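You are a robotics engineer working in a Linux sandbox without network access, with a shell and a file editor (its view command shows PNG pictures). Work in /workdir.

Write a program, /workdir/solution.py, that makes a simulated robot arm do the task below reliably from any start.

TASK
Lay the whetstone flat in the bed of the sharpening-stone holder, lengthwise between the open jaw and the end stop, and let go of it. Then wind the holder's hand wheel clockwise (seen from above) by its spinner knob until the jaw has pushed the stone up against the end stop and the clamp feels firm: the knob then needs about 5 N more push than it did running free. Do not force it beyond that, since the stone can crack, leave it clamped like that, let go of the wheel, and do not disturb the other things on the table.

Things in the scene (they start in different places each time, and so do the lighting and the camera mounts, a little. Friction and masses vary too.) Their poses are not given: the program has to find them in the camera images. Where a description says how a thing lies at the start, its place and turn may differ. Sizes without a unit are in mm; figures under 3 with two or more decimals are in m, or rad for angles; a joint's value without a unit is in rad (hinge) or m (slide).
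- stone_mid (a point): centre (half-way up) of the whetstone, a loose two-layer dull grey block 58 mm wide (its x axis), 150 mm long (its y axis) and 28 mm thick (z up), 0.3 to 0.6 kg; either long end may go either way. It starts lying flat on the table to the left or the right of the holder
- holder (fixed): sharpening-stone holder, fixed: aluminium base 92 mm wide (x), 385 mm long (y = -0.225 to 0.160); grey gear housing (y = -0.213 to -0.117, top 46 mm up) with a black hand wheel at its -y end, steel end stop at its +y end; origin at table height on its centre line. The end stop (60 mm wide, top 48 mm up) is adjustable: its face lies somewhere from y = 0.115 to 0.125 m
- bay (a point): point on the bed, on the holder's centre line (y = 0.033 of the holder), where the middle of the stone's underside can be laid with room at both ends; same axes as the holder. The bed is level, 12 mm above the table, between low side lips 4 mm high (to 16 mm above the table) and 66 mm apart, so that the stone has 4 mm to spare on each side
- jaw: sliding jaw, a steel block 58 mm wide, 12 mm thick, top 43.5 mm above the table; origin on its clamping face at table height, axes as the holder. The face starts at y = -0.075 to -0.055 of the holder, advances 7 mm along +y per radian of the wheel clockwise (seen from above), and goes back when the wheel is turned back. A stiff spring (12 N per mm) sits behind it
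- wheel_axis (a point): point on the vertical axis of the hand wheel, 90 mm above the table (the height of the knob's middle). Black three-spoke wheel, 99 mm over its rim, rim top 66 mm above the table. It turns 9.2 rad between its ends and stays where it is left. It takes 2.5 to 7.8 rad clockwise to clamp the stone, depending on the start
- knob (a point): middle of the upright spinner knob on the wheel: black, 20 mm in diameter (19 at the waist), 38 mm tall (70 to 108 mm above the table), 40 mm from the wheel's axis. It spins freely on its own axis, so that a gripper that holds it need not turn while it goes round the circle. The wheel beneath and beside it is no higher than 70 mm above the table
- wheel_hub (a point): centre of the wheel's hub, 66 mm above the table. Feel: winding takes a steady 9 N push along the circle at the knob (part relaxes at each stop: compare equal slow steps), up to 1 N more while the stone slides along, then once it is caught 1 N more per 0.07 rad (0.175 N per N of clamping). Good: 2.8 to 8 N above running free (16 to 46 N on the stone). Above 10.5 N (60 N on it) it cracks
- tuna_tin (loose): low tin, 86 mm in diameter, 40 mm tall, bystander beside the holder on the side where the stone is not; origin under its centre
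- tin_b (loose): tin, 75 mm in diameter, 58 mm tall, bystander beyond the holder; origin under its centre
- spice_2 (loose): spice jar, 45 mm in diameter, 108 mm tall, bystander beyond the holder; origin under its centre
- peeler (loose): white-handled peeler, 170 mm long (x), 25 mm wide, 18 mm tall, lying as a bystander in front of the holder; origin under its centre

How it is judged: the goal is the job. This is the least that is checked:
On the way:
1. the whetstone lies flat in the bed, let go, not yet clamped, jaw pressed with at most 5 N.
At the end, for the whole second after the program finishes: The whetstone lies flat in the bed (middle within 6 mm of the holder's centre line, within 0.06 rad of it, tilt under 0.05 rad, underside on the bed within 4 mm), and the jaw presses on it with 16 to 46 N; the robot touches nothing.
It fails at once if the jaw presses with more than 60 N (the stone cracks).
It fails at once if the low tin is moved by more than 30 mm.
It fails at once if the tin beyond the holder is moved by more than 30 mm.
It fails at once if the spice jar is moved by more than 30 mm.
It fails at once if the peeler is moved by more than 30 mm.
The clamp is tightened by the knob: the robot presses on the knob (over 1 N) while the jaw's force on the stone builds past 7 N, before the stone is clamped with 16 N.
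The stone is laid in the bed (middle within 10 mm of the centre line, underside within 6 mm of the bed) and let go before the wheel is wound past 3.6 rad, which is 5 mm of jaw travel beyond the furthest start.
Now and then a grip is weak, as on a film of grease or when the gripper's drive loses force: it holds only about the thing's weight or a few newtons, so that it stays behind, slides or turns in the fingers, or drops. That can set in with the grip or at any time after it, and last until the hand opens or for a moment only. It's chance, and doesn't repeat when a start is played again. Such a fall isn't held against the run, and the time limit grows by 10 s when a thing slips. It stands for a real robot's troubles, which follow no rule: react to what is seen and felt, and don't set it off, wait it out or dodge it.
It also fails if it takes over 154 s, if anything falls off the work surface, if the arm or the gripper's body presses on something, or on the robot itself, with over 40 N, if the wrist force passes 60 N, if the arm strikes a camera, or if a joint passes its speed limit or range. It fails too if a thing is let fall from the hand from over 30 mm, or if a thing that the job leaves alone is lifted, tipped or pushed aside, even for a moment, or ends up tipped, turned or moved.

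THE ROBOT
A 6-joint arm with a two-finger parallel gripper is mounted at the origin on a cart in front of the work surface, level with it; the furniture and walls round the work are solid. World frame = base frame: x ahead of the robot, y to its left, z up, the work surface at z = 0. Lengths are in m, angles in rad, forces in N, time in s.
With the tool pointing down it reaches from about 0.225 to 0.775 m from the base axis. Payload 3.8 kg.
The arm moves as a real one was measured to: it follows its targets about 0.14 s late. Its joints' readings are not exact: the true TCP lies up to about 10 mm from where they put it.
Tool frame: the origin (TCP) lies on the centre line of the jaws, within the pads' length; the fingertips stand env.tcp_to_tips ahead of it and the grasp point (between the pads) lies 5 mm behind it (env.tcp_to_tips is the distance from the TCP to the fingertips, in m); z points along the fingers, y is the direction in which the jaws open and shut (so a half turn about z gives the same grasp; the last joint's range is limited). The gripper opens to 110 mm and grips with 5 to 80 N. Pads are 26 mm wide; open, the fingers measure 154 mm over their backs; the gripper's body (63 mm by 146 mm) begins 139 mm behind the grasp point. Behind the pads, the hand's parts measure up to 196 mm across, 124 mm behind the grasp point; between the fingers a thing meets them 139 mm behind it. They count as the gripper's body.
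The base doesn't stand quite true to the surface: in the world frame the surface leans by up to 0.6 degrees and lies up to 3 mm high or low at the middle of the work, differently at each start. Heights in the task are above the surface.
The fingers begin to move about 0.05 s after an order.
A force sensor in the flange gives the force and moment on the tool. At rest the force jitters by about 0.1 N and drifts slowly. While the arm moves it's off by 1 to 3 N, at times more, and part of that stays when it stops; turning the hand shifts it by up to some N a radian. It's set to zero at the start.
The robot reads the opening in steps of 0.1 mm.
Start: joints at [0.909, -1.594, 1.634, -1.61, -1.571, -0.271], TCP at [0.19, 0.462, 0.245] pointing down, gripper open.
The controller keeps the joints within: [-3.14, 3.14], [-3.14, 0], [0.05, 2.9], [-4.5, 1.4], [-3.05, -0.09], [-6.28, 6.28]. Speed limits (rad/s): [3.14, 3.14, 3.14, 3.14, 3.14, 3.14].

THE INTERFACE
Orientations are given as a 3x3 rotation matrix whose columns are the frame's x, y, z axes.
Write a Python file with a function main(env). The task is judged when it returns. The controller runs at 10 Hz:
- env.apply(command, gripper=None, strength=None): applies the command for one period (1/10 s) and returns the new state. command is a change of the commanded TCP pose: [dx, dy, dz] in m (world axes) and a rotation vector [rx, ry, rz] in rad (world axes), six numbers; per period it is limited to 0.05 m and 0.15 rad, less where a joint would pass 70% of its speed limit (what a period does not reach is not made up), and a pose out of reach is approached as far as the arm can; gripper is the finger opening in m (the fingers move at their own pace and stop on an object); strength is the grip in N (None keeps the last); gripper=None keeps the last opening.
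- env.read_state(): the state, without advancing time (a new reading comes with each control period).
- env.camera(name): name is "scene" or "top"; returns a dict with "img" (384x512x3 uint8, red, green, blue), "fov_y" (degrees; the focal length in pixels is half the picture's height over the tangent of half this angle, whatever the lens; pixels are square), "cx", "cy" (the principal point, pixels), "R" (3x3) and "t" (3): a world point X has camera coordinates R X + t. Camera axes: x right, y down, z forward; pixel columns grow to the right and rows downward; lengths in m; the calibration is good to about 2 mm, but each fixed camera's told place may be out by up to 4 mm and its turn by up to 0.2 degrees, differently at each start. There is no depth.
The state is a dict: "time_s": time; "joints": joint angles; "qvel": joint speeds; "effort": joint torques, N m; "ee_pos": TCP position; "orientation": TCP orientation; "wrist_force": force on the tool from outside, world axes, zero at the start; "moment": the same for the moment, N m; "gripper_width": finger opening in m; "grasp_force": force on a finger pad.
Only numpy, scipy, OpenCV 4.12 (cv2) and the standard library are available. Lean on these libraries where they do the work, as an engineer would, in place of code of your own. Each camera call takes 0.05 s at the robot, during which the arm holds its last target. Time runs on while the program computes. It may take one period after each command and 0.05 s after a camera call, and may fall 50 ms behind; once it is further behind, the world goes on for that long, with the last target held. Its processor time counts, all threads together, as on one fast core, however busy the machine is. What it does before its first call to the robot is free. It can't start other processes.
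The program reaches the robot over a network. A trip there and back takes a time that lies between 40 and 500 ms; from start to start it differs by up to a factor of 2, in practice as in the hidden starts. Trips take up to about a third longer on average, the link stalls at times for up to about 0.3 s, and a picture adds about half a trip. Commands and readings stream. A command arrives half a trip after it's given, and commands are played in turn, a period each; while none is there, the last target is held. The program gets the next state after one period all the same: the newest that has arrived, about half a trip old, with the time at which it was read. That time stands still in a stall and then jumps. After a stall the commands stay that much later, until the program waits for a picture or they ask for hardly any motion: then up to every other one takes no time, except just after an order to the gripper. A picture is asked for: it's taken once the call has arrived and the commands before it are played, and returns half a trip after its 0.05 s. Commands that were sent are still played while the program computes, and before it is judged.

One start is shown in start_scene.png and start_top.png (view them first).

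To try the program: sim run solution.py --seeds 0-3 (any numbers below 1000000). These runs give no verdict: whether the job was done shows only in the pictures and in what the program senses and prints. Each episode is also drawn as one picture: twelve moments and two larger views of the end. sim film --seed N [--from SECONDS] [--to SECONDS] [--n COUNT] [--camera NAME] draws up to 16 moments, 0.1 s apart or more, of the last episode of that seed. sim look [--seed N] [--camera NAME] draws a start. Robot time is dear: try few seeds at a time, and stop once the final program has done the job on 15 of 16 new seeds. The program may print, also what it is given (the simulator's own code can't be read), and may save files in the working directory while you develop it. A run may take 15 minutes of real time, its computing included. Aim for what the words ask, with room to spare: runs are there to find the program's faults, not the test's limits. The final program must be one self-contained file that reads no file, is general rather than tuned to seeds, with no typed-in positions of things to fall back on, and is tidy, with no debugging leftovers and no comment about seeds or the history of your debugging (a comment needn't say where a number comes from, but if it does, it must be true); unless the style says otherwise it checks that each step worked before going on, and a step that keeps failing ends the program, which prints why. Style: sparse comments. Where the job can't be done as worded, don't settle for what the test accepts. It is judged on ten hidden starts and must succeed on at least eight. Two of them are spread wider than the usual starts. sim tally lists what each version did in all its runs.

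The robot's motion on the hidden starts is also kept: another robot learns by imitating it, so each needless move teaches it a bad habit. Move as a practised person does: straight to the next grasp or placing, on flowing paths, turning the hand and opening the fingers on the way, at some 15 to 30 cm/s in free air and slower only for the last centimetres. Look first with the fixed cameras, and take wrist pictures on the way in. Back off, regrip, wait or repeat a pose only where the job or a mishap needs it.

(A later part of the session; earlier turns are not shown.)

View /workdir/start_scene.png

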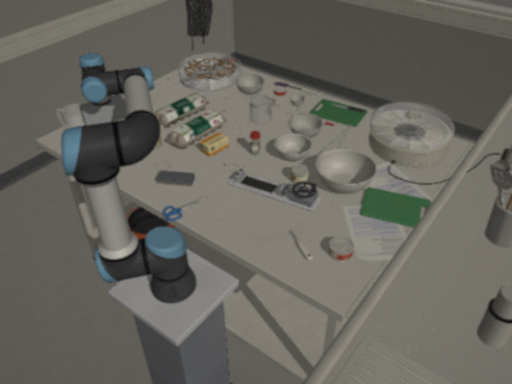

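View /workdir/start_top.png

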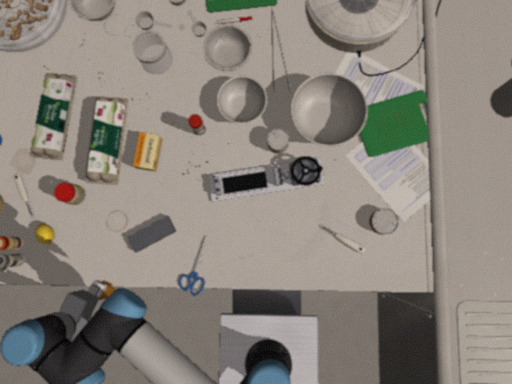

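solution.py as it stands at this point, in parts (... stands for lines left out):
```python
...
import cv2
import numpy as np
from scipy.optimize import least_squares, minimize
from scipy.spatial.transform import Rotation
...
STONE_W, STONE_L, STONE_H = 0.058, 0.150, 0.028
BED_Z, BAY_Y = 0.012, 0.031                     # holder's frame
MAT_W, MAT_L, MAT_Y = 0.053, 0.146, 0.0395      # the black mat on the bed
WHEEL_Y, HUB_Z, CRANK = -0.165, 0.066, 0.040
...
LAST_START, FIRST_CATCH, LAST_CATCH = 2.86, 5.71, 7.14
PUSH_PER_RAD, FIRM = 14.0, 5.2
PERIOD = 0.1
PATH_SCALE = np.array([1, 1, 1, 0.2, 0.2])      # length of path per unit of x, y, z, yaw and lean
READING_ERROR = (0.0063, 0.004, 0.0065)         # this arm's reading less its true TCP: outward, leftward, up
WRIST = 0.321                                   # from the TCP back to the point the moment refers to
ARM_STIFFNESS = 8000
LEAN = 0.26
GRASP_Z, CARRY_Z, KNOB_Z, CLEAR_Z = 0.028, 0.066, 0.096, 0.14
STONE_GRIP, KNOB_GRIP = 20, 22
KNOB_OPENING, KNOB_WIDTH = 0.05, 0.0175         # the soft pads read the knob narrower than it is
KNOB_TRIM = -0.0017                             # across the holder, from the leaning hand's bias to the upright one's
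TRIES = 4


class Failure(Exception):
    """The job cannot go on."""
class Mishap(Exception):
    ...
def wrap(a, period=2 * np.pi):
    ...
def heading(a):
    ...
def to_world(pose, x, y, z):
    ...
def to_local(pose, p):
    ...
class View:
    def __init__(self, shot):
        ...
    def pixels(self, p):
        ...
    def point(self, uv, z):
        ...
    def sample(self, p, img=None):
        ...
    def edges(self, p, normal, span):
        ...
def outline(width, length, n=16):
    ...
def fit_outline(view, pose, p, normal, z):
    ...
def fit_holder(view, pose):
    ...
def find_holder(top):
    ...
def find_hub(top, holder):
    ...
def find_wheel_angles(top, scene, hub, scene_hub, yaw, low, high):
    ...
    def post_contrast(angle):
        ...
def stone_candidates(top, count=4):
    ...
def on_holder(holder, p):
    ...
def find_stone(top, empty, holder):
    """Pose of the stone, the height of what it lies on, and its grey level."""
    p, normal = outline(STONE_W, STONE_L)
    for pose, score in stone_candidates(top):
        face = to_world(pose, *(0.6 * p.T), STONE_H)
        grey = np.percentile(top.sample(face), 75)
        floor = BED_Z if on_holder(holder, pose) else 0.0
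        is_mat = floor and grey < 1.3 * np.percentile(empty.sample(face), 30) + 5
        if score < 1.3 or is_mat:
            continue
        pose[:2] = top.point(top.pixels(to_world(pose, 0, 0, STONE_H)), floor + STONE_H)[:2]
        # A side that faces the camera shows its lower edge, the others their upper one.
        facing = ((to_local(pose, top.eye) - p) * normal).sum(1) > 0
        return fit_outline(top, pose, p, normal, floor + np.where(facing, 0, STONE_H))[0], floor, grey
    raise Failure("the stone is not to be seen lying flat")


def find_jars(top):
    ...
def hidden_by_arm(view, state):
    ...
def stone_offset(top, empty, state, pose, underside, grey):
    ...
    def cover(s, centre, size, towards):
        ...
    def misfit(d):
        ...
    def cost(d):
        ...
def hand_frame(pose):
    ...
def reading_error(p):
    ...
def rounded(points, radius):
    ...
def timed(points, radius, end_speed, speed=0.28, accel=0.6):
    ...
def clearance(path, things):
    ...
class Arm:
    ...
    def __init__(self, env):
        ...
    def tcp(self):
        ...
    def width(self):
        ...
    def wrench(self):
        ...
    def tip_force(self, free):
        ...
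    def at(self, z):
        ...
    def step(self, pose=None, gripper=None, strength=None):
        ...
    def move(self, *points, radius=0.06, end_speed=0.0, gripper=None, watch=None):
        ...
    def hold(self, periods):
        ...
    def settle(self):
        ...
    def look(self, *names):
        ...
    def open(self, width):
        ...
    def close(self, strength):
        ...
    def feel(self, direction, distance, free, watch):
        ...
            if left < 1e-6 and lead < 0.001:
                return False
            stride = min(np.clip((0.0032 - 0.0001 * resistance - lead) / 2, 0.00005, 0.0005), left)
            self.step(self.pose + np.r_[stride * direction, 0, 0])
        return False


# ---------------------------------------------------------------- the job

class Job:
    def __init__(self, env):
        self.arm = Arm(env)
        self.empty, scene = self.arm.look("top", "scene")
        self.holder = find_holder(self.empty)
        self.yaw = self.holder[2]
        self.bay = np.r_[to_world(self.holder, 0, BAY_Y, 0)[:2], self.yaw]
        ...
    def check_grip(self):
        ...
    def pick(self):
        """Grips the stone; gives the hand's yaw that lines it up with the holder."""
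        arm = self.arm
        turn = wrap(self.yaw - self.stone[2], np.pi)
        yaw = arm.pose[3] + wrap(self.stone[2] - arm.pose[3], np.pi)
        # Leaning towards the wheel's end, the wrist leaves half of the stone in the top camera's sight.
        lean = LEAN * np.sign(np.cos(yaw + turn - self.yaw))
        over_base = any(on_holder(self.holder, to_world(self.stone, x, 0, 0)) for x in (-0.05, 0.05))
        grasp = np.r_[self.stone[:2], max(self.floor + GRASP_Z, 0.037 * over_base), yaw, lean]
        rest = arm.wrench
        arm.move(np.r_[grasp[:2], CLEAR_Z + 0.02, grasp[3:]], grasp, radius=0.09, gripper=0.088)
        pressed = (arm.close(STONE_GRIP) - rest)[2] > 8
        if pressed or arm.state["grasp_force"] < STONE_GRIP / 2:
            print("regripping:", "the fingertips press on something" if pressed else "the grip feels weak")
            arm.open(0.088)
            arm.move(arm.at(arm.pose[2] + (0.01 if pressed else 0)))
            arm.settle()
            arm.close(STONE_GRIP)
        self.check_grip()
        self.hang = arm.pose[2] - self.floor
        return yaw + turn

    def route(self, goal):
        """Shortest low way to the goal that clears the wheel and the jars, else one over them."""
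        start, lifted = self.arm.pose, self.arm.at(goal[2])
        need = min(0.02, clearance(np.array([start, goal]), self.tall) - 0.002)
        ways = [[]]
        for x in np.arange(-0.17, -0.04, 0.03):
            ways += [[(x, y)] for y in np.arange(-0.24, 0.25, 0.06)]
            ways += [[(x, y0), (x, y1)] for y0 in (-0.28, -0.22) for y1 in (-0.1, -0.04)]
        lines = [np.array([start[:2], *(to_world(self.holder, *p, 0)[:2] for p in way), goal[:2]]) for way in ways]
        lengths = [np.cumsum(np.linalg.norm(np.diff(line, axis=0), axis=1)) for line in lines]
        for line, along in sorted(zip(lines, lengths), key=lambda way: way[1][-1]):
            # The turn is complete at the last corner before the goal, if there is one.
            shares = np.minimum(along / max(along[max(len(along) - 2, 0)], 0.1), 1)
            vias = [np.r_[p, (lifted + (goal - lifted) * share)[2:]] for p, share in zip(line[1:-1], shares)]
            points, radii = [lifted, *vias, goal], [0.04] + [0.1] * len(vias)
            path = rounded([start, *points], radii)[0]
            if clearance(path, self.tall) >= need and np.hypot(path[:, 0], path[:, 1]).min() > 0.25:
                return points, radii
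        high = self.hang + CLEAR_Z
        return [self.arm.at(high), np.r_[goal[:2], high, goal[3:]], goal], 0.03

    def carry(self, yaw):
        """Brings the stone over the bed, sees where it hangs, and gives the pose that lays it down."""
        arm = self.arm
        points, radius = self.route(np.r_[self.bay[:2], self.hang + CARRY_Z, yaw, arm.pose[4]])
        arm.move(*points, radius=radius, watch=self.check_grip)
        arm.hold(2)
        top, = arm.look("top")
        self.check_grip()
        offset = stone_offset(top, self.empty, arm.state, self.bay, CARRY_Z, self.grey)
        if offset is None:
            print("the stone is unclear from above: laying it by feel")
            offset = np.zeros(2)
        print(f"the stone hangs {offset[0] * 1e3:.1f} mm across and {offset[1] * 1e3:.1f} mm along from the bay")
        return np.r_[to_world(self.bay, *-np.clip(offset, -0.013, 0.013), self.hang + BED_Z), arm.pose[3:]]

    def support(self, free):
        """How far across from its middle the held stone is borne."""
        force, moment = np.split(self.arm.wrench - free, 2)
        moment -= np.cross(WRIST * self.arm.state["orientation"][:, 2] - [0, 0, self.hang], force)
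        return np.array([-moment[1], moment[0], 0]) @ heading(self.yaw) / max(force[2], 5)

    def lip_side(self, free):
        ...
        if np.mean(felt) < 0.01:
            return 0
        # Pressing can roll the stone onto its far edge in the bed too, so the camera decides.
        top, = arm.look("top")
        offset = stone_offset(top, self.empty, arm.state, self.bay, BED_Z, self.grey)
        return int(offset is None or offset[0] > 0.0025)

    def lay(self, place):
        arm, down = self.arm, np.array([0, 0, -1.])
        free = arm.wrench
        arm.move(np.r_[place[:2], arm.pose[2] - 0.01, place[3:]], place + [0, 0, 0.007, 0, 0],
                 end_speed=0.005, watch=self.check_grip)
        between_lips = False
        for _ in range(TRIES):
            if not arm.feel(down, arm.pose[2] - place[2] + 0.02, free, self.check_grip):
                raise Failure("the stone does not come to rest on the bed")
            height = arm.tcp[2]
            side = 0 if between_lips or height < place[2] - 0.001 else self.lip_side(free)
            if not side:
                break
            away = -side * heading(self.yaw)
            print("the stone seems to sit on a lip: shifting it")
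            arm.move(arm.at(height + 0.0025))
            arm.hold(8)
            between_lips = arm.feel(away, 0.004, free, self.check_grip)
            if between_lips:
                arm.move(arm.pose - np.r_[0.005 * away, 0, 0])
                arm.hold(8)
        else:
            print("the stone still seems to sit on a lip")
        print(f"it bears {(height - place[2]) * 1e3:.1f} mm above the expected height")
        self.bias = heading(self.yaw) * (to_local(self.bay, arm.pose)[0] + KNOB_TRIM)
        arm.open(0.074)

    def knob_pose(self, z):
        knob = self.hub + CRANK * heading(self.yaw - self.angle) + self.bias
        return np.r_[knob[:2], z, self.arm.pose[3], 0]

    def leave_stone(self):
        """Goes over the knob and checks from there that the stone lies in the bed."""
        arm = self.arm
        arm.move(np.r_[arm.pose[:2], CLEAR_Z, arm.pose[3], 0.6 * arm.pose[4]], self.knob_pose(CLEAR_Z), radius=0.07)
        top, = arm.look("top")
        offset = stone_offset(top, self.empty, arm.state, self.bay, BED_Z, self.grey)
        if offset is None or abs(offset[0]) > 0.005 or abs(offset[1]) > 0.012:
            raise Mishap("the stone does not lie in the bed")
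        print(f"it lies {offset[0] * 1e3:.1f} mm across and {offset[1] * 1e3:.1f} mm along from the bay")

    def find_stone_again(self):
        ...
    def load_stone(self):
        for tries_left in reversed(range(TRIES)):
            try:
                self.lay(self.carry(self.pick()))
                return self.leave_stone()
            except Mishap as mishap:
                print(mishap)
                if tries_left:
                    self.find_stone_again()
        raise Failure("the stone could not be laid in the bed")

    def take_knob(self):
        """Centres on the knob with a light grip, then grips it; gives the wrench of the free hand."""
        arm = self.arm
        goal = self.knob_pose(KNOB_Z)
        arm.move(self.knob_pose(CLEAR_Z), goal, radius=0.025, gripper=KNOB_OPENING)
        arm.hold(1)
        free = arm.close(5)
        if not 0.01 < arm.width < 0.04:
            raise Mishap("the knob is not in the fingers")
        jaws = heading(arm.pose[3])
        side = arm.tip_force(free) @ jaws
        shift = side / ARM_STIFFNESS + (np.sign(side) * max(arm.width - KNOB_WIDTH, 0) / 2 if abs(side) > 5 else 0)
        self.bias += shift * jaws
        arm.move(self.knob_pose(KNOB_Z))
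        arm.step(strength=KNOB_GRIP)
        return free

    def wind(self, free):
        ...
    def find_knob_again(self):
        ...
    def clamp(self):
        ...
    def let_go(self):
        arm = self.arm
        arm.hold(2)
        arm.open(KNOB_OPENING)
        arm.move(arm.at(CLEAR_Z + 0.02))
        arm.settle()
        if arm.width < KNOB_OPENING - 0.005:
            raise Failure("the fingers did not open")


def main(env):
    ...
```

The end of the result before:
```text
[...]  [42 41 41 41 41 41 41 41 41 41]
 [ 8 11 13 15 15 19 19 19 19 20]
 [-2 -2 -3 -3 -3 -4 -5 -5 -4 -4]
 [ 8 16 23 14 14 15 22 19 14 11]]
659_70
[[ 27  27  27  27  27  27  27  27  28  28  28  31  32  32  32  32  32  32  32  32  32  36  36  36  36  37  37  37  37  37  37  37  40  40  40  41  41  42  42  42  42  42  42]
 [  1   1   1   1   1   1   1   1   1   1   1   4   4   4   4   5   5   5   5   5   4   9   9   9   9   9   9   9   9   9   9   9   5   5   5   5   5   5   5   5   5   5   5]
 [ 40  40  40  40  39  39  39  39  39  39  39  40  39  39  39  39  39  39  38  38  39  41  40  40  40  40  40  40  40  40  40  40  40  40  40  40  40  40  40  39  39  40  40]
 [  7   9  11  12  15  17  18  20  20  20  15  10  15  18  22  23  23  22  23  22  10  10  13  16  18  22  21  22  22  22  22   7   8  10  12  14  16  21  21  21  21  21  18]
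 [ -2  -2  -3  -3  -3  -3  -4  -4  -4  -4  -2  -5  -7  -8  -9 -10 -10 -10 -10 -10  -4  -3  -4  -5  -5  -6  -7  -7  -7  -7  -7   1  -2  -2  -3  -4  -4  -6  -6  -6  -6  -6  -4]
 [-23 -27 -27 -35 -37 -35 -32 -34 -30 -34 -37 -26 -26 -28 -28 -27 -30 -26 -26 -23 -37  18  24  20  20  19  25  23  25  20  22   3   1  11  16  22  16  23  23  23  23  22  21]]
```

```bash
cd /workdir; python3 - <<'E'
s=open('solution.py').read()
def rep(a,b):
    global s
    assert s.count(a)==1,a
    s=s.replace(a,b)
a=s.index('    def support(');b=s.index('    def knob_pose(')
s=s[:a]+'''    def lay(self, place):
        """Lowers the stone, at the last never far ahead of what has been felt, and lets go once it bears."""
        arm = self.arm
        free = arm.wrench
        arm.move(np.r_[place[:2], arm.pose[2] - 0.01, place[3:]], place + [0, 0, 0.007, 0, 0],
                 end_speed=0.005, watch=self.check_grip)
        while (load := (arm.wrench - free)[2]) < 8:
            self.check_grip()
            if arm.pose[2] < place[2] - 0.02:
                raise Failure("the stone does not come to rest on the bed")
            room = 0.0032 - load / ARM_STIFFNESS - (arm.tcp[2] - arm.pose[2])
            arm.step(arm.at(arm.pose[2] - np.clip(room / 2, 0.00005, 0.0005)))
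        print(f"it bears {(arm.tcp[2] - place[2]) * 1e3:.1f} mm above the expected height")
        self.bias = heading(self.yaw) * (to_local(self.bay, arm.pose)[0] + KNOB_TRIM)
        arm.open(0.074)

'''+s[b:]
a=s.index('\n    def feel(');b=s.index('\n\n# ---------------------------------------------------------------- the job')
s=s[:a]+s[b:]
rep("def leave_stone(self):","def leave_stone(self, tolerance):")
rep('''        if offset is None or abs(offset[0]) > 0.005 or abs(offset[1]) > 0.012:
            raise Mishap("the stone does not lie in the bed")
        print(f"it lies {offset[0] * 1e3:.1f} mm across and {offset[1] * 1e3:.1f} mm along from the bay")
''','''        if offset is None:
            raise Mishap("the stone is not on the bed")
        print(f"it lies {offset[0] * 1e3:.1f} mm across and {offset[1] * 1e3:.1f} mm along from the bay")
        if abs(offset[0]) > tolerance or abs(offset[1]) > 0.012:
            raise Mishap("the stone does not lie between the lips, the jaw and the end stop")
''')
rep('''        for tries_left in reversed(range(TRIES)):
            try:
                self.lay(self.carry(self.pick()))
                return self.leave_stone()
''','''        tolerance = 0.0042
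        for tries_left in reversed(range(TRIES)):
            try:
                self.lay(self.carry(self.pick()))
                # The stone's own shadow can put this check out by some millimetres, and would do so each time.
                limit, tolerance = tolerance, 0.0055
                return self.leave_stone(limit)
''')
rep('''            print("the stone is unclear from above: laying it by feel")
            offset = np.zeros(2)
        print(f"the stone hangs {offset[0] * 1e3:.1f} mm across and {offset[1] * 1e3:.1f} mm along from the bay")
''','''            print("the stone is unclear from above: laying it uncorrected")
            offset = np.zeros(2)
        else:
            print(f"the stone hangs {offset[0] * 1e3:.1f} mm across and {offset[1] * 1e3:.1f} mm along from the bay")
''')
rep('''        arm.move(arm.at(CLEAR_Z + 0.02))
        arm.settle()
''','''        arm.move(arm.at(CLEAR_Z + 0.02))
        arm.settle()
''')
open('solution.py','w').write(s)
E
python3 -c "import solution"; cat solution.py logtail.py > ex.py; sim run ex.py --seeds 200-207 | grep -v "drawn"
```

```text
seed 200: ran (31.34 s, 0.17 s of it while the program computed)
  peaks (forces smoothed over 0.04 s; joint_speed as a share of its limit): {'wrist_N': 20.49, 'joint_speed': 0.34}
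  printed:
    the stone hangs -2.8 mm across and 0.1 mm along from the bay
    it bears 1.7 mm above the expected height
    it lies 1.9 mm across and 1.1 mm along from the bay
    firm at 6.79 rad: 4.4 N above the free-running 8.6 N
    done: the stone is clamped
    /workdir/data/r_640_74.pk
seed 201: ran (31.74 s, 0.14 s of it while the program computed)
  peaks (forces smoothed over 0.04 s; joint_speed as a share of its limit): {'wrist_N': 21.29, 'joint_speed': 0.2}
  printed:
    the stone hangs 1.8 mm across and 4.0 mm along from the bay
    it bears -3.5 mm above the expected height
    it lies 0.4 mm across and -2.6 mm along from the bay
    firm at 6.81 rad: 4.7 N above the free-running 8.9 N
    done: the stone is clamped
    /workdir/data/r_590_-36.pk
seed 202: ran (32.79 s, 0.13 s of it while the program computed)
  peaks (forces smoothed over 0.04 s; joint_speed as a share of its limit): {'wrist_N': 42.47, 'joint_speed': 0.29}
  printed:
    the stone hangs 3.9 mm across and -2.2 mm along from the bay
    it bears -1.5 mm above the expected height
    it lies -0.5 mm across and -0.4 mm along from the bay
    firm at 6.71 rad: 4.8 N above the free-running 9.0 N
    done: the stone is clamped
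    /workdir/data/r_431_-69.pk
seed 203: ran (33.12 s, 0.16 s of it while the program computed)
  peaks (forces smoothed over 0.04 s; joint_speed as a share of its limit): {'wrist_N': 27.32, 'joint_speed': 0.33}
  printed:
    the stone hangs -2.3 mm across and 14.0 mm along from the bay
    it bears 1.7 mm above the expected height
    it lies 3.0 mm across and -2.1 mm along from the bay
    firm at 7.25 rad: 4.4 N above the free-running 8.7 N
    done: the stone is clamped
    /workdir/data/r_616_-53.pk
seed 204: ran (27.58 s, 0.23 s of it while the program computed)
  peaks (forces smoothed over 0.04 s; joint_speed as a share of its limit): {'wrist_N': 15.13, 'joint_speed': 0.44}
  printed:
    the stone hangs 4.1 mm across and -2.1 mm along from the bay
    it bears 5.6 mm above the expected height
    it lies 1.5 mm across and -1.3 mm along from the bay
    firm at 6.38 rad: 4.6 N above the free-running 9.1 N
    done: the stone is clamped
    /workdir/data/r_616_51.pk
seed 205: ran (33.57 s, 0.34 s of it while the program computed)
  peaks (forces smoothed over 0.04 s; joint_speed as a share of its limit): {'wrist_N': 24.53, 'joint_speed': 0.25}
  printed:
    the stone is not in the fingers
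    the stone hangs -0.4 mm across and 2.2 mm along from the bay
    it bears -0.6 mm above the expected height
    it lies 0.5 mm across and 0.1 mm along from the bay
    firm at 6.27 rad: 4.5 N above the free-running 8.9 N
    done: the stone is clamped
    /workdir/data/r_489_-29.pk
seed 206: ran (28.18 s, 0.17 s of it while the program computed)
  peaks (forces smoothed over 0.04 s; joint_speed as a share of its limit): {'wrist_N': 26.49, 'joint_speed': 0.34}
  printed:
    the stone hangs -3.8 mm across and 1.5 mm along from the bay
    it bears 2.3 mm above the expected height
    it lies 1.7 mm across and -1.2 mm along from the bay
    firm at 6.21 rad: 4.5 N above the free-running 9.0 N
    done: the stone is clamped
    /workdir/data/r_619_24.pk
seed 207: ran (32.63 s, 0.2 s of it while the program computed)
  peaks (forces smoothed over 0.04 s; joint_speed as a share of its limit): {'wrist_N': 23.05, 'joint_speed': 0.17}
  printed:
    the stone hangs -1.3 mm across and -8.5 mm along from the bay
    it bears -0.1 mm above the expected height
    it lies -0.2 mm across and -1.6 mm along from the bay
    firm at 6.74 rad: 4.4 N above the free-running 9.0 N
    done: the stone is clamped
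    /workdir/data/r_575_-66.pk
8 run
```

```bash
cd /workdir; A="431_-69 616_-53 616_51 489_-29 575_-66 640_74 590_-36 619_24"; python3 t13.py $A; cp pics/z.png pics/z2.png; python3 t12.py $A >/dev/null
```

View /workdir/pics/z.png

View /workdir/pics/z2.png

```text
431_-69 centre - planned [ 0.2 -0.2] bias [-5.8 -0.7  0. ] compl 0.13 rms 0.04 F0 [-2.   0.2] th0 1.13 peak extra 5.2
616_-53 centre - planned [-1.1 -0.3] bias [-0.2  0.   0. ] compl 0.09 rms 0.04 F0 [-6.3  0.6] th0 1.36 peak extra 5.2
616_51 centre - planned [ 0.4 -0.1] bias [-5.5  0.9  0. ] compl 0.07 rms 0.03 F0 [ 1.9 -0. ] th0 2.08 peak extra 5.1
489_-29 centre - planned [0.3 0.5] bias [-0.9  0.2  0. ] compl 0.1 rms 0.06 F0 [ 3.1 -0.1] th0 0.05 peak extra 5.1
575_-66 centre - planned [-0.3  0.2] bias [-1.1 -0.1 -0. ] compl 0.07 rms 0.04 F0 [-4.8  0.6] th0 0.14 peak extra 5.1
640_74 centre - planned [ 0.  -0.1] bias [ 0.3 -0.1  0. ] compl 0.04 rms 0.06 F0 [-5.4  0. ] th0 0.5 peak extra 5.2
590_-36 centre - planned [0.5 0.2] bias [-2.4 -0.1 -0. ] compl 0.06 rms 0.06 F0 [ 7.9 -0.6] th0 0.01 peak extra 5.2
619_24 centre - planned [-1.3 -0.4] bias [ 0.7 -0.1  0. ] compl 0.08 rms 0.04 F0 [-6.6  0.5] th0 1.36 peak extra 5.1
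```

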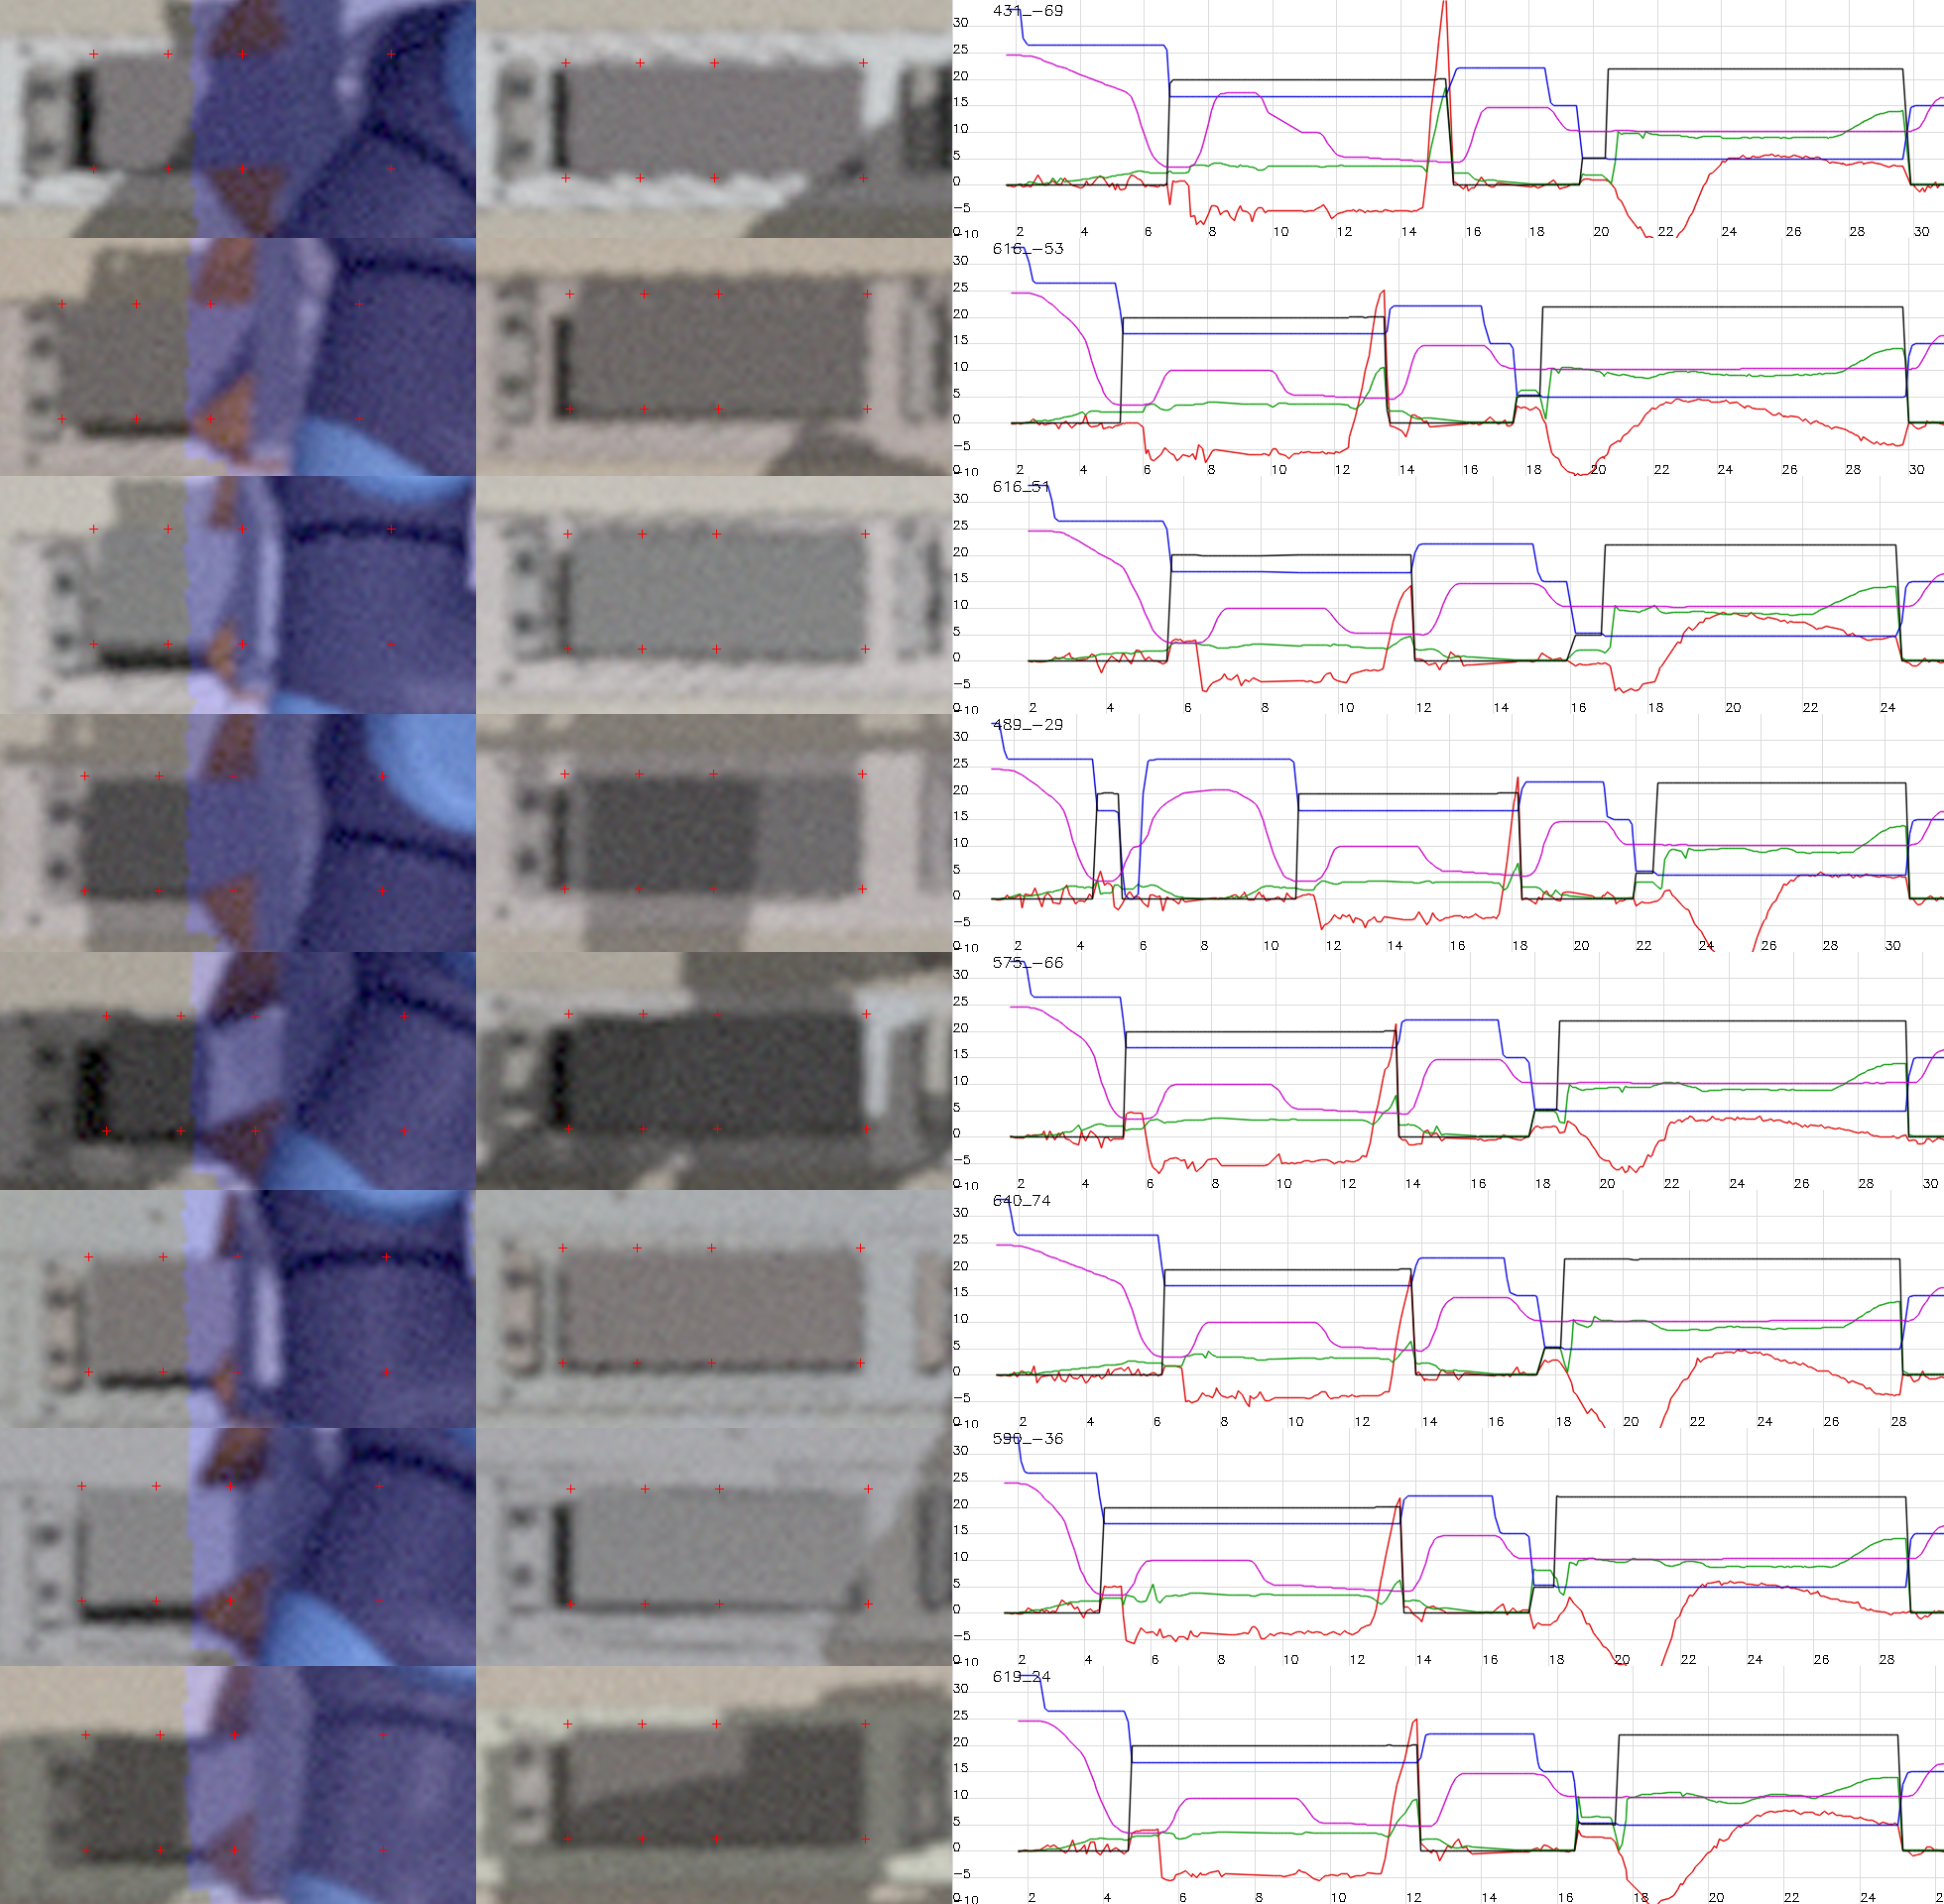

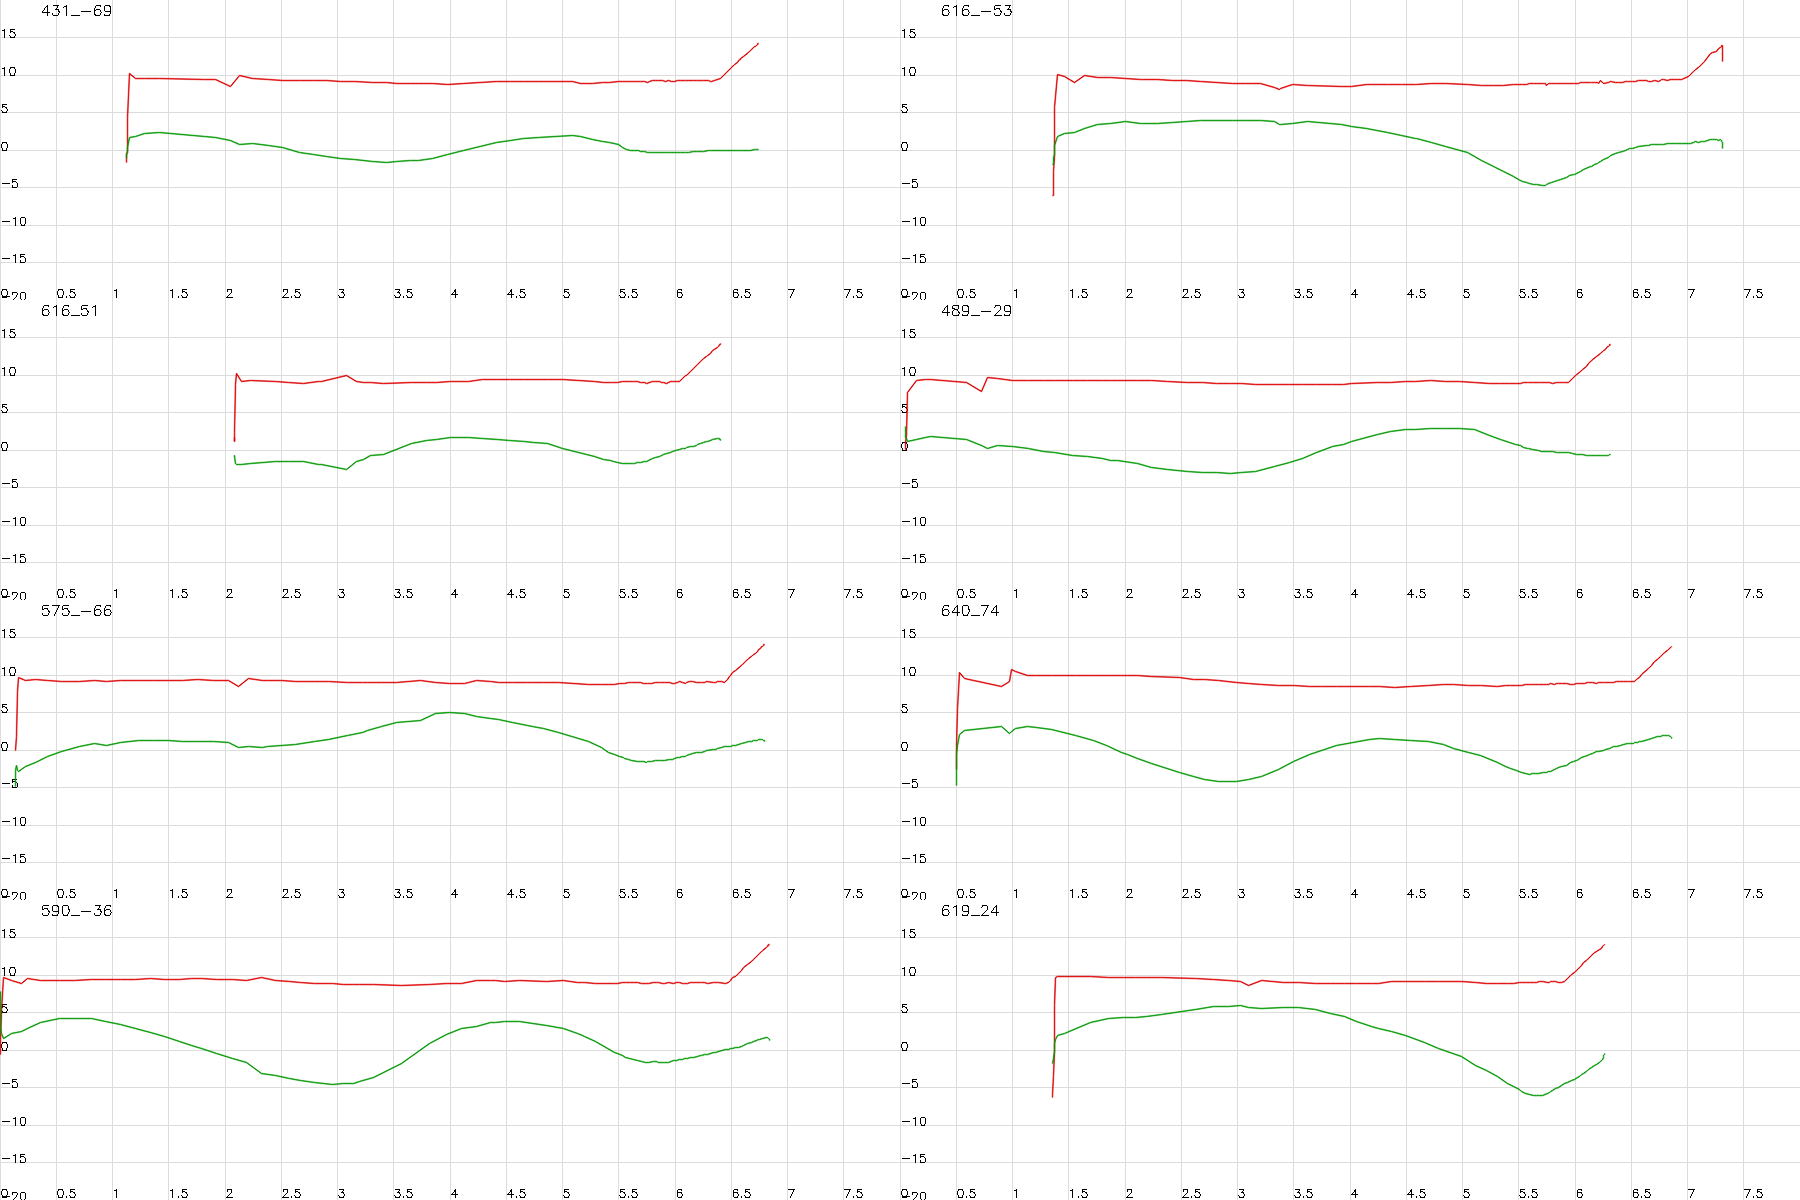

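```bash
cd /workdir; python3 - <<'E'
s=open('solution.py').read()
def rep(a,b):
    global s
    assert s.count(a)==1,a
    s=s.replace(a,b)
rep("            room = 0.0032 - load / ARM_STIFFNESS - (arm.tcp[2] - arm.pose[2])\n","            room = lead - load / ARM_STIFFNESS - (arm.tcp[2] - arm.pose[2])\n")
rep("        while (load :=","        lead = 0.005 * min(np.hypot(*place[:2]), 0.62)      # the arm is stiffer near its base\n        while (load :=")
rep("-0.013, 0.013","-0.016, 0.016")
rep("KNOB_WIDTH = 0.05, 0.0175         #","KNOB_WIDTH = 0.044, 0.0175        #")
rep("if not 0.01 < arm.width < 0.04:","if not 0.01 < arm.width < KNOB_OPENING - 0.005:")
rep("and np.hypot(path[:, 0], path[:, 1]).min() > 0.25:","and path[:, 0].min() > min(0.3, start[0] - 0.01):")
rep('''        is_mat = floor and grey < 1.3 * np.percentile(empty.sample(face), 30) + 5
''','''        around = np.median(top.sample(to_world(pose, *(p + 0.01 * normal).T, STONE_H)))
        is_mat = floor and grey < max(1.3 * np.percentile(empty.sample(face), 30) + 5, 0.27 * around)
''')
rep('''        if pressed or arm.state["grasp_force"] < STONE_GRIP / 2:
''','''        self.check_grip()
        if pressed or arm.state["grasp_force"] < STONE_GRIP / 2:
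''')
rep('''            arm.close(STONE_GRIP)
        self.check_grip()
''','''            arm.close(STONE_GRIP)
            self.check_grip()
''')
open('solution.py','w').write(s)
import pickle,numpy as np
np.set_printoptions(suppress=True,precision=2,linewidth=200)
L=pickle.load(open('data/r_590_-36.pk','rb'))
for p,st,t in L['log']:
    if 5.5<st['time_s']<6.6:print(round(st['time_s'],2),st['ee_pos']*1e3,st['wrist_force'],st['moment'],np.abs(st['qvel']).max().round(2))
E
sim tally; sed -n '/the job$/,$p' solution.py
```

```text
5.59 [491.34 463.05  73.66] [-1.23  1.6  -4.23] [-0.77  0.11  0.02] 0.38
5.69 [493.19 455.61  87.46] [ 0.15  3.14 -2.85] [-0.66  0.14  0.03] 0.28
5.69 [493.19 455.61  87.46] [ 0.15  3.14 -2.85] [-0.66  0.14  0.03] 0.28
5.69 [493.19 455.61  87.46] [ 0.15  3.14 -2.85] [-0.66  0.14  0.03] 0.28
5.86 [499.19 428.87  98.36] [-1.01  1.86 -3.69] [-0.77  0.13  0.03] 0.47
6.06 [510.44 379.1   99.93] [ 0.12 -1.57 -3.46] [-1.77 -0.15 -0.03] 0.51
6.19 [514.09 362.51 100.12] [-0.51  2.52 -4.29] [-0.8   0.09  0.02] 0.16
6.28 [516.34 351.09 100.04] [-0.85  3.6  -2.93] [-0.6   0.15  0.03] 0.45
6.35 [519.75 336.41 100.04] [-0.88  0.85 -4.61] [-0.88  0.06  0.02] 0.56
6.45 [525.64 310.8  100.03] [ 0.3   1.46 -4.45] [-1.04  0.    0.01] 0.62
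6.5 [528.72 297.45 100.05] [-0.42  2.23 -4.36] [-1.07 -0.01  0.01] 0.63
version 1, grab.py: 2 runs, on seeds 0-1; peak wrist force 0 N, highest fall 0 mm, largest shift of a thing to be left alone 0 mm
version 2, grab.py: 10 runs, on seeds 2-11; peak wrist force 0 N, highest fall 0 mm, largest shift of a thing to be left alone 0 mm
version 3, ex.py: 2 runs, on seeds 4-5; peak wrist force 38 N, highest fall 0 mm, largest shift of a thing to be left alone 0 mm
version 4, ex.py: 2 runs, on seeds 6-7; peak wrist force 60 N, highest fall 0 mm, largest shift of a thing to be left alone 0 mm
version 5, ex.py: 4 runs, on seeds 106,111,128,141; peak wrist force 35 N, highest fall 0 mm, largest shift of a thing to be left alone 0 mm
version 6, ex.py: 6 runs, on seeds 0-2,9,129,132; peak wrist force 28 N, highest fall 0 mm, largest shift of a thing to be left alone 0 mm
version 7, ex.py: 4 runs, on seeds 3,8,10-11; peak wrist force 25 N, highest fall 0 mm, largest shift of a thing to be left alone 0 mm
version 8, ex.py: 2 runs, on seeds 3,10; peak wrist force 26 N, highest fall 0 mm, largest shift of a thing to be left alone 0 mm
version 9, ex.py: 8 runs, on seeds 200-207; peak wrist force 42 N, highest fall 0 mm, largest shift of a thing to be left alone 0 mm
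The program as it stands hasn't run.
# ---------------------------------------------------------------- the job

class Job:
    def __init__(self, env):
        self.arm = Arm(env)
        self.empty, scene = self.arm.look("top", "scene")
        self.holder = find_holder(self.empty)
        self.yaw = self.holder[2]
        self.bay = np.r_[to_world(self.holder, 0, BAY_Y, 0)[:2], self.yaw]
        self.hub = find_hub(self.empty, self.holder)
        self.scene_hub = to_world(fit_holder(scene, self.holder)[0], 0, WHEEL_Y, HUB_Z)
        self.stone, self.floor, self.grey = find_stone(self.empty, self.empty, self.holder)
        self.tall = [(self.hub, 0.052)] + [(p, 0.025) for p in find_jars(self.empty)]
        self.angle, *self.other_angles = find_wheel_angles(self.empty, scene, self.hub, self.scene_hub,
                                                           self.yaw, 0, LAST_START)
        self.hang = GRASP_Z                     # height of the TCP over the held stone's underside
        self.bias = np.zeros(3)                 # where the arm must go less where the top camera sees it
        self.free_push = []
        self.slip_range = None

    def check_grip(self):
        if not STONE_W - 0.012 < self.arm.width < STONE_W + 0.008:
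            raise Mishap("the stone is not in the fingers")

    def pick(self):
        """Grips the stone; gives the hand's yaw that lines it up with the holder."""
        arm = self.arm
        turn = wrap(self.yaw - self.stone[2], np.pi)
        yaw = arm.pose[3] + wrap(self.stone[2] - arm.pose[3], np.pi)
        # Leaning towards the wheel's end, the wrist leaves half of the stone in the top camera's sight.
        lean = LEAN * np.sign(np.cos(yaw + turn - self.yaw))
        over_base = any(on_holder(self.holder, to_world(self.stone, x, 0, 0)) for x in (-0.05, 0.05))
        grasp = np.r_[self.stone[:2], max(self.floor + GRASP_Z, 0.037 * over_base), yaw, lean]
        rest = arm.wrench
        arm.move(np.r_[grasp[:2], CLEAR_Z + 0.02, grasp[3:]], grasp, radius=0.09, gripper=0.088)
        pressed = (arm.close(STONE_GRIP) - rest)[2] > 8
        self.check_grip()
        if pressed or arm.state["grasp_force"] < STONE_GRIP / 2:
            print("regripping:", "the fingertips press on something" if pressed else "the grip feels weak")
            arm.open(0.088)
            arm.move(arm.at(arm.pose[2] + (0.01 if pressed else 0)))
            arm.settle()
            arm.close(STONE_GRIP)
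            self.check_grip()
        self.hang = arm.pose[2] - self.floor
        return yaw + turn

    def route(self, goal):
        """Shortest low way to the goal that clears the wheel and the jars, else one over them."""
        start, lifted = self.arm.pose, self.arm.at(goal[2])
        need = min(0.02, clearance(np.array([start, goal]), self.tall) - 0.002)
        ways = [[]]
        for x in np.arange(-0.17, -0.04, 0.03):
            ways += [[(x, y)] for y in np.arange(-0.24, 0.25, 0.06)]
            ways += [[(x, y0), (x, y1)] for y0 in (-0.28, -0.22) for y1 in (-0.1, -0.04)]
        lines = [np.array([start[:2], *(to_world(self.holder, *p, 0)[:2] for p in way), goal[:2]]) for way in ways]
        lengths = [np.cumsum(np.linalg.norm(np.diff(line, axis=0), axis=1)) for line in lines]
        for line, along in sorted(zip(lines, lengths), key=lambda way: way[1][-1]):
            # The turn is complete at the last corner before the goal, if there is one.
            shares = np.minimum(along / max(along[max(len(along) - 2, 0)], 0.1), 1)
            vias = [np.r_[p, (lifted + (goal - lifted) * share)[2:]] for p, share in zip(line[1:-1], shares)]
            points, radii = [lifted, *vias, goal], [0.04] + [0.1] * len(vias)
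            path = rounded([start, *points], radii)[0]
            if clearance(path, self.tall) >= need and path[:, 0].min() > min(0.3, start[0] - 0.01):
                return points, radii
        high = self.hang + CLEAR_Z
        return [self.arm.at(high), np.r_[goal[:2], high, goal[3:]], goal], 0.03

    def carry(self, yaw):
        """Brings the stone over the bed, sees where it hangs, and gives the pose that lays it down."""
        arm = self.arm
        points, radius = self.route(np.r_[self.bay[:2], self.hang + CARRY_Z, yaw, arm.pose[4]])
        arm.move(*points, radius=radius, watch=self.check_grip)
        arm.hold(2)
        top, = arm.look("top")
        self.check_grip()
        offset = stone_offset(top, self.empty, arm.state, self.bay, CARRY_Z, self.grey)
        if offset is None:
            print("the stone is unclear from above: laying it uncorrected")
            offset = np.zeros(2)
        else:
            print(f"the stone hangs {offset[0] * 1e3:.1f} mm across and {offset[1] * 1e3:.1f} mm along from the bay")
        return np.r_[to_world(self.bay, *-np.clip(offset, -0.016, 0.016), self.hang + BED_Z), arm.pose[3:]]

    def lay(self, place):
        """Lowers the stone, at the last never far ahead of what has been felt, and lets go once it bears."""
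        arm = self.arm
        free = arm.wrench
        arm.move(np.r_[place[:2], arm.pose[2] - 0.01, place[3:]], place + [0, 0, 0.007, 0, 0],
                 end_speed=0.005, watch=self.check_grip)
        lead = 0.005 * min(np.hypot(*place[:2]), 0.62)      # the arm is stiffer near its base
        while (load := (arm.wrench - free)[2]) < 8:
            self.check_grip()
            if arm.pose[2] < place[2] - 0.02:
                raise Failure("the stone does not come to rest on the bed")
            room = lead - load / ARM_STIFFNESS - (arm.tcp[2] - arm.pose[2])
            arm.step(arm.at(arm.pose[2] - np.clip(room / 2, 0.00005, 0.0005)))
        print(f"it bears {(arm.tcp[2] - place[2]) * 1e3:.1f} mm above the expected height")
        self.bias = heading(self.yaw) * (to_local(self.bay, arm.pose)[0] + KNOB_TRIM)
        arm.open(0.074)

    def knob_pose(self, z):
        knob = self.hub + CRANK * heading(self.yaw - self.angle) + self.bias
        return np.r_[knob[:2], z, self.arm.pose[3], 0]

    def leave_stone(self, tolerance):
        """Goes over the knob and checks from there that the stone lies in the bed."""
        arm = self.arm
        arm.move(np.r_[arm.pose[:2], CLEAR_Z, arm.pose[3], 0.6 * arm.pose[4]], self.knob_pose(CLEAR_Z), radius=0.07)
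        top, = arm.look("top")
        offset = stone_offset(top, self.empty, arm.state, self.bay, BED_Z, self.grey)
        if offset is None:
            raise Mishap("the stone is not on the bed")
        print(f"it lies {offset[0] * 1e3:.1f} mm across and {offset[1] * 1e3:.1f} mm along from the bay")
        if abs(offset[0]) > tolerance or abs(offset[1]) > 0.012:
            raise Mishap("the stone does not lie between the lips, the jaw and the end stop")

    def find_stone_again(self):
        arm = self.arm
        aside = np.r_[0.23, np.copysign(0.24, arm.pose[1]), 0.2, arm.pose[3], 0]
        arm.move(arm.at(max(arm.pose[2], CLEAR_Z + 0.02)), aside, radius=0.04, gripper=0.088)
        top, = arm.look("top")
        self.stone, self.floor, _ = find_stone(top, self.empty, self.holder)

    def load_stone(self):
        tolerance = 0.0042
        for tries_left in reversed(range(TRIES)):
            try:
                self.lay(self.carry(self.pick()))
                # The stone's own shadow can put this check out by some millimetres, and would do so each time.
                limit, tolerance = tolerance, 0.0055
                return self.leave_stone(limit)
            except Mishap as mishap:
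                print(mishap)
                if tries_left:
                    self.find_stone_again()
        raise Failure("the stone could not be laid in the bed")

    def take_knob(self):
        """Centres on the knob with a light grip, then grips it; gives the wrench of the free hand."""
        arm = self.arm
        goal = self.knob_pose(KNOB_Z)
        arm.move(self.knob_pose(CLEAR_Z), goal, radius=0.025, gripper=KNOB_OPENING)
        arm.hold(1)
        free = arm.close(5)
        if not 0.01 < arm.width < KNOB_OPENING - 0.005:
            raise Mishap("the knob is not in the fingers")
        jaws = heading(arm.pose[3])
        side = arm.tip_force(free) @ jaws
        shift = side / ARM_STIFFNESS + (np.sign(side) * max(arm.width - KNOB_WIDTH, 0) / 2 if abs(side) > 5 else 0)
        self.bias += shift * jaws
        arm.move(self.knob_pose(KNOB_Z))
        arm.step(strength=KNOB_GRIP)
        return free

    def wind(self, free):
        """Winds until the knob needs FIRM more push than it did running free."""
        arm = self.arm
        centre = arm.pose[:3] - CRANK * heading(self.yaw - self.angle)
        start = order = angle = self.angle
        rate, slack = 0.0, 0
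        for _ in range(300):
            p, before = arm.tcp - centre, angle
            angle = order + wrap(self.yaw - np.arctan2(p[1], p[0]) - order)
            force, outward = arm.tip_force(free), heading(self.yaw - angle)
            push, radial = force @ np.cross([0, 0, 1], outward), force @ outward
            running = angle > start + 0.15
            extra = push - np.median(self.free_push[-25:]) if len(self.free_push) > 4 else 0.0
            early = angle < FIRST_CATCH - 0.35
            slack = slack + (angle > before + 0.008) if running and push < 5.5 else 0
            loose = not 0.01 < arm.width < 0.022 or arm.state["grasp_force"] < KNOB_GRIP / 3
            strained = abs(radial) > 25 or (early and extra > FIRM)
            if running and (slack > 1 or loose or strained):
                self.slip_range = self.angle - 0.2, order
                raise Mishap(f"the knob slips or sticks at {angle:.2f} rad")
            self.angle = angle
            if running and not slack and angle < FIRST_CATCH - 0.15:
                self.free_push.append(push)
            if extra > FIRM - 0.8 and not early and order > start + 0.04:
                print(f"firm at {angle:.2f} rad: {extra:.1f} N above the free-running {push - extra:.1f} N")
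                return
            if angle > LAST_CATCH + 0.7:
                raise Failure("the jaw meets no stone")
            # Brisk while the stone cannot be caught yet, then no further ahead than the push allows.
            lead = min(0.045 + (FIRM - extra) / PUSH_PER_RAD, 0.3 if running else 0.11)
            limit = angle + lead if extra > 1.5 and not early else max(angle + lead, FIRST_CATCH + 0.1)
            pace = np.clip(0.2 * (FIRST_CATCH - order), 0.032, 0.13)
            rate = min(rate + 0.025, pace, max((limit - order) / 2, 0.002))
            order += rate
            if running:
                centre += outward * 0.06 * radial / ARM_STIFFNESS
            arm.step(np.r_[centre + CRANK * heading(self.yaw - order), arm.pose[3:]])
        raise Failure("the wheel does not turn")

    def find_knob_again(self):
        arm = self.arm
        arm.open(KNOB_OPENING)
        if self.slip_range is None and self.other_angles:
            self.angle = self.other_angles.pop(0)
            return arm.move(arm.at(CLEAR_Z))
        low, high = self.slip_range or (self.angle - 1, self.angle + 1)
        aside = np.r_[self.hub[:2] + [0, -0.11], CLEAR_Z + 0.01, arm.pose[3:]]
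        arm.move(arm.at(aside[2]), aside, radius=0.025)
        top, scene = arm.look("top", "scene")
        self.angle = find_wheel_angles(top, scene, self.hub, self.scene_hub, self.yaw, low, high)[0]

    def clamp(self):
        for tries_left in reversed(range(TRIES + 1)):
            try:
                return self.wind(self.take_knob())
            except Mishap as mishap:
                print(mishap)
                if tries_left:
                    self.find_knob_again()
        raise Failure("the wheel could not be wound")

    def let_go(self):
        arm = self.arm
        arm.hold(2)
        arm.open(KNOB_OPENING)
        arm.move(arm.at(CLEAR_Z + 0.02))
        arm.settle()
        if arm.width < KNOB_OPENING - 0.005:
            raise Failure("the fingers did not open")


def main(env):
    try:
        job = Job(env)
        job.load_stone()
        try:
            job.clamp()
        finally:
            job.let_go()
        print("done: the stone is clamped")
    except Failure as failure:
        print("stopped:", failure)
```

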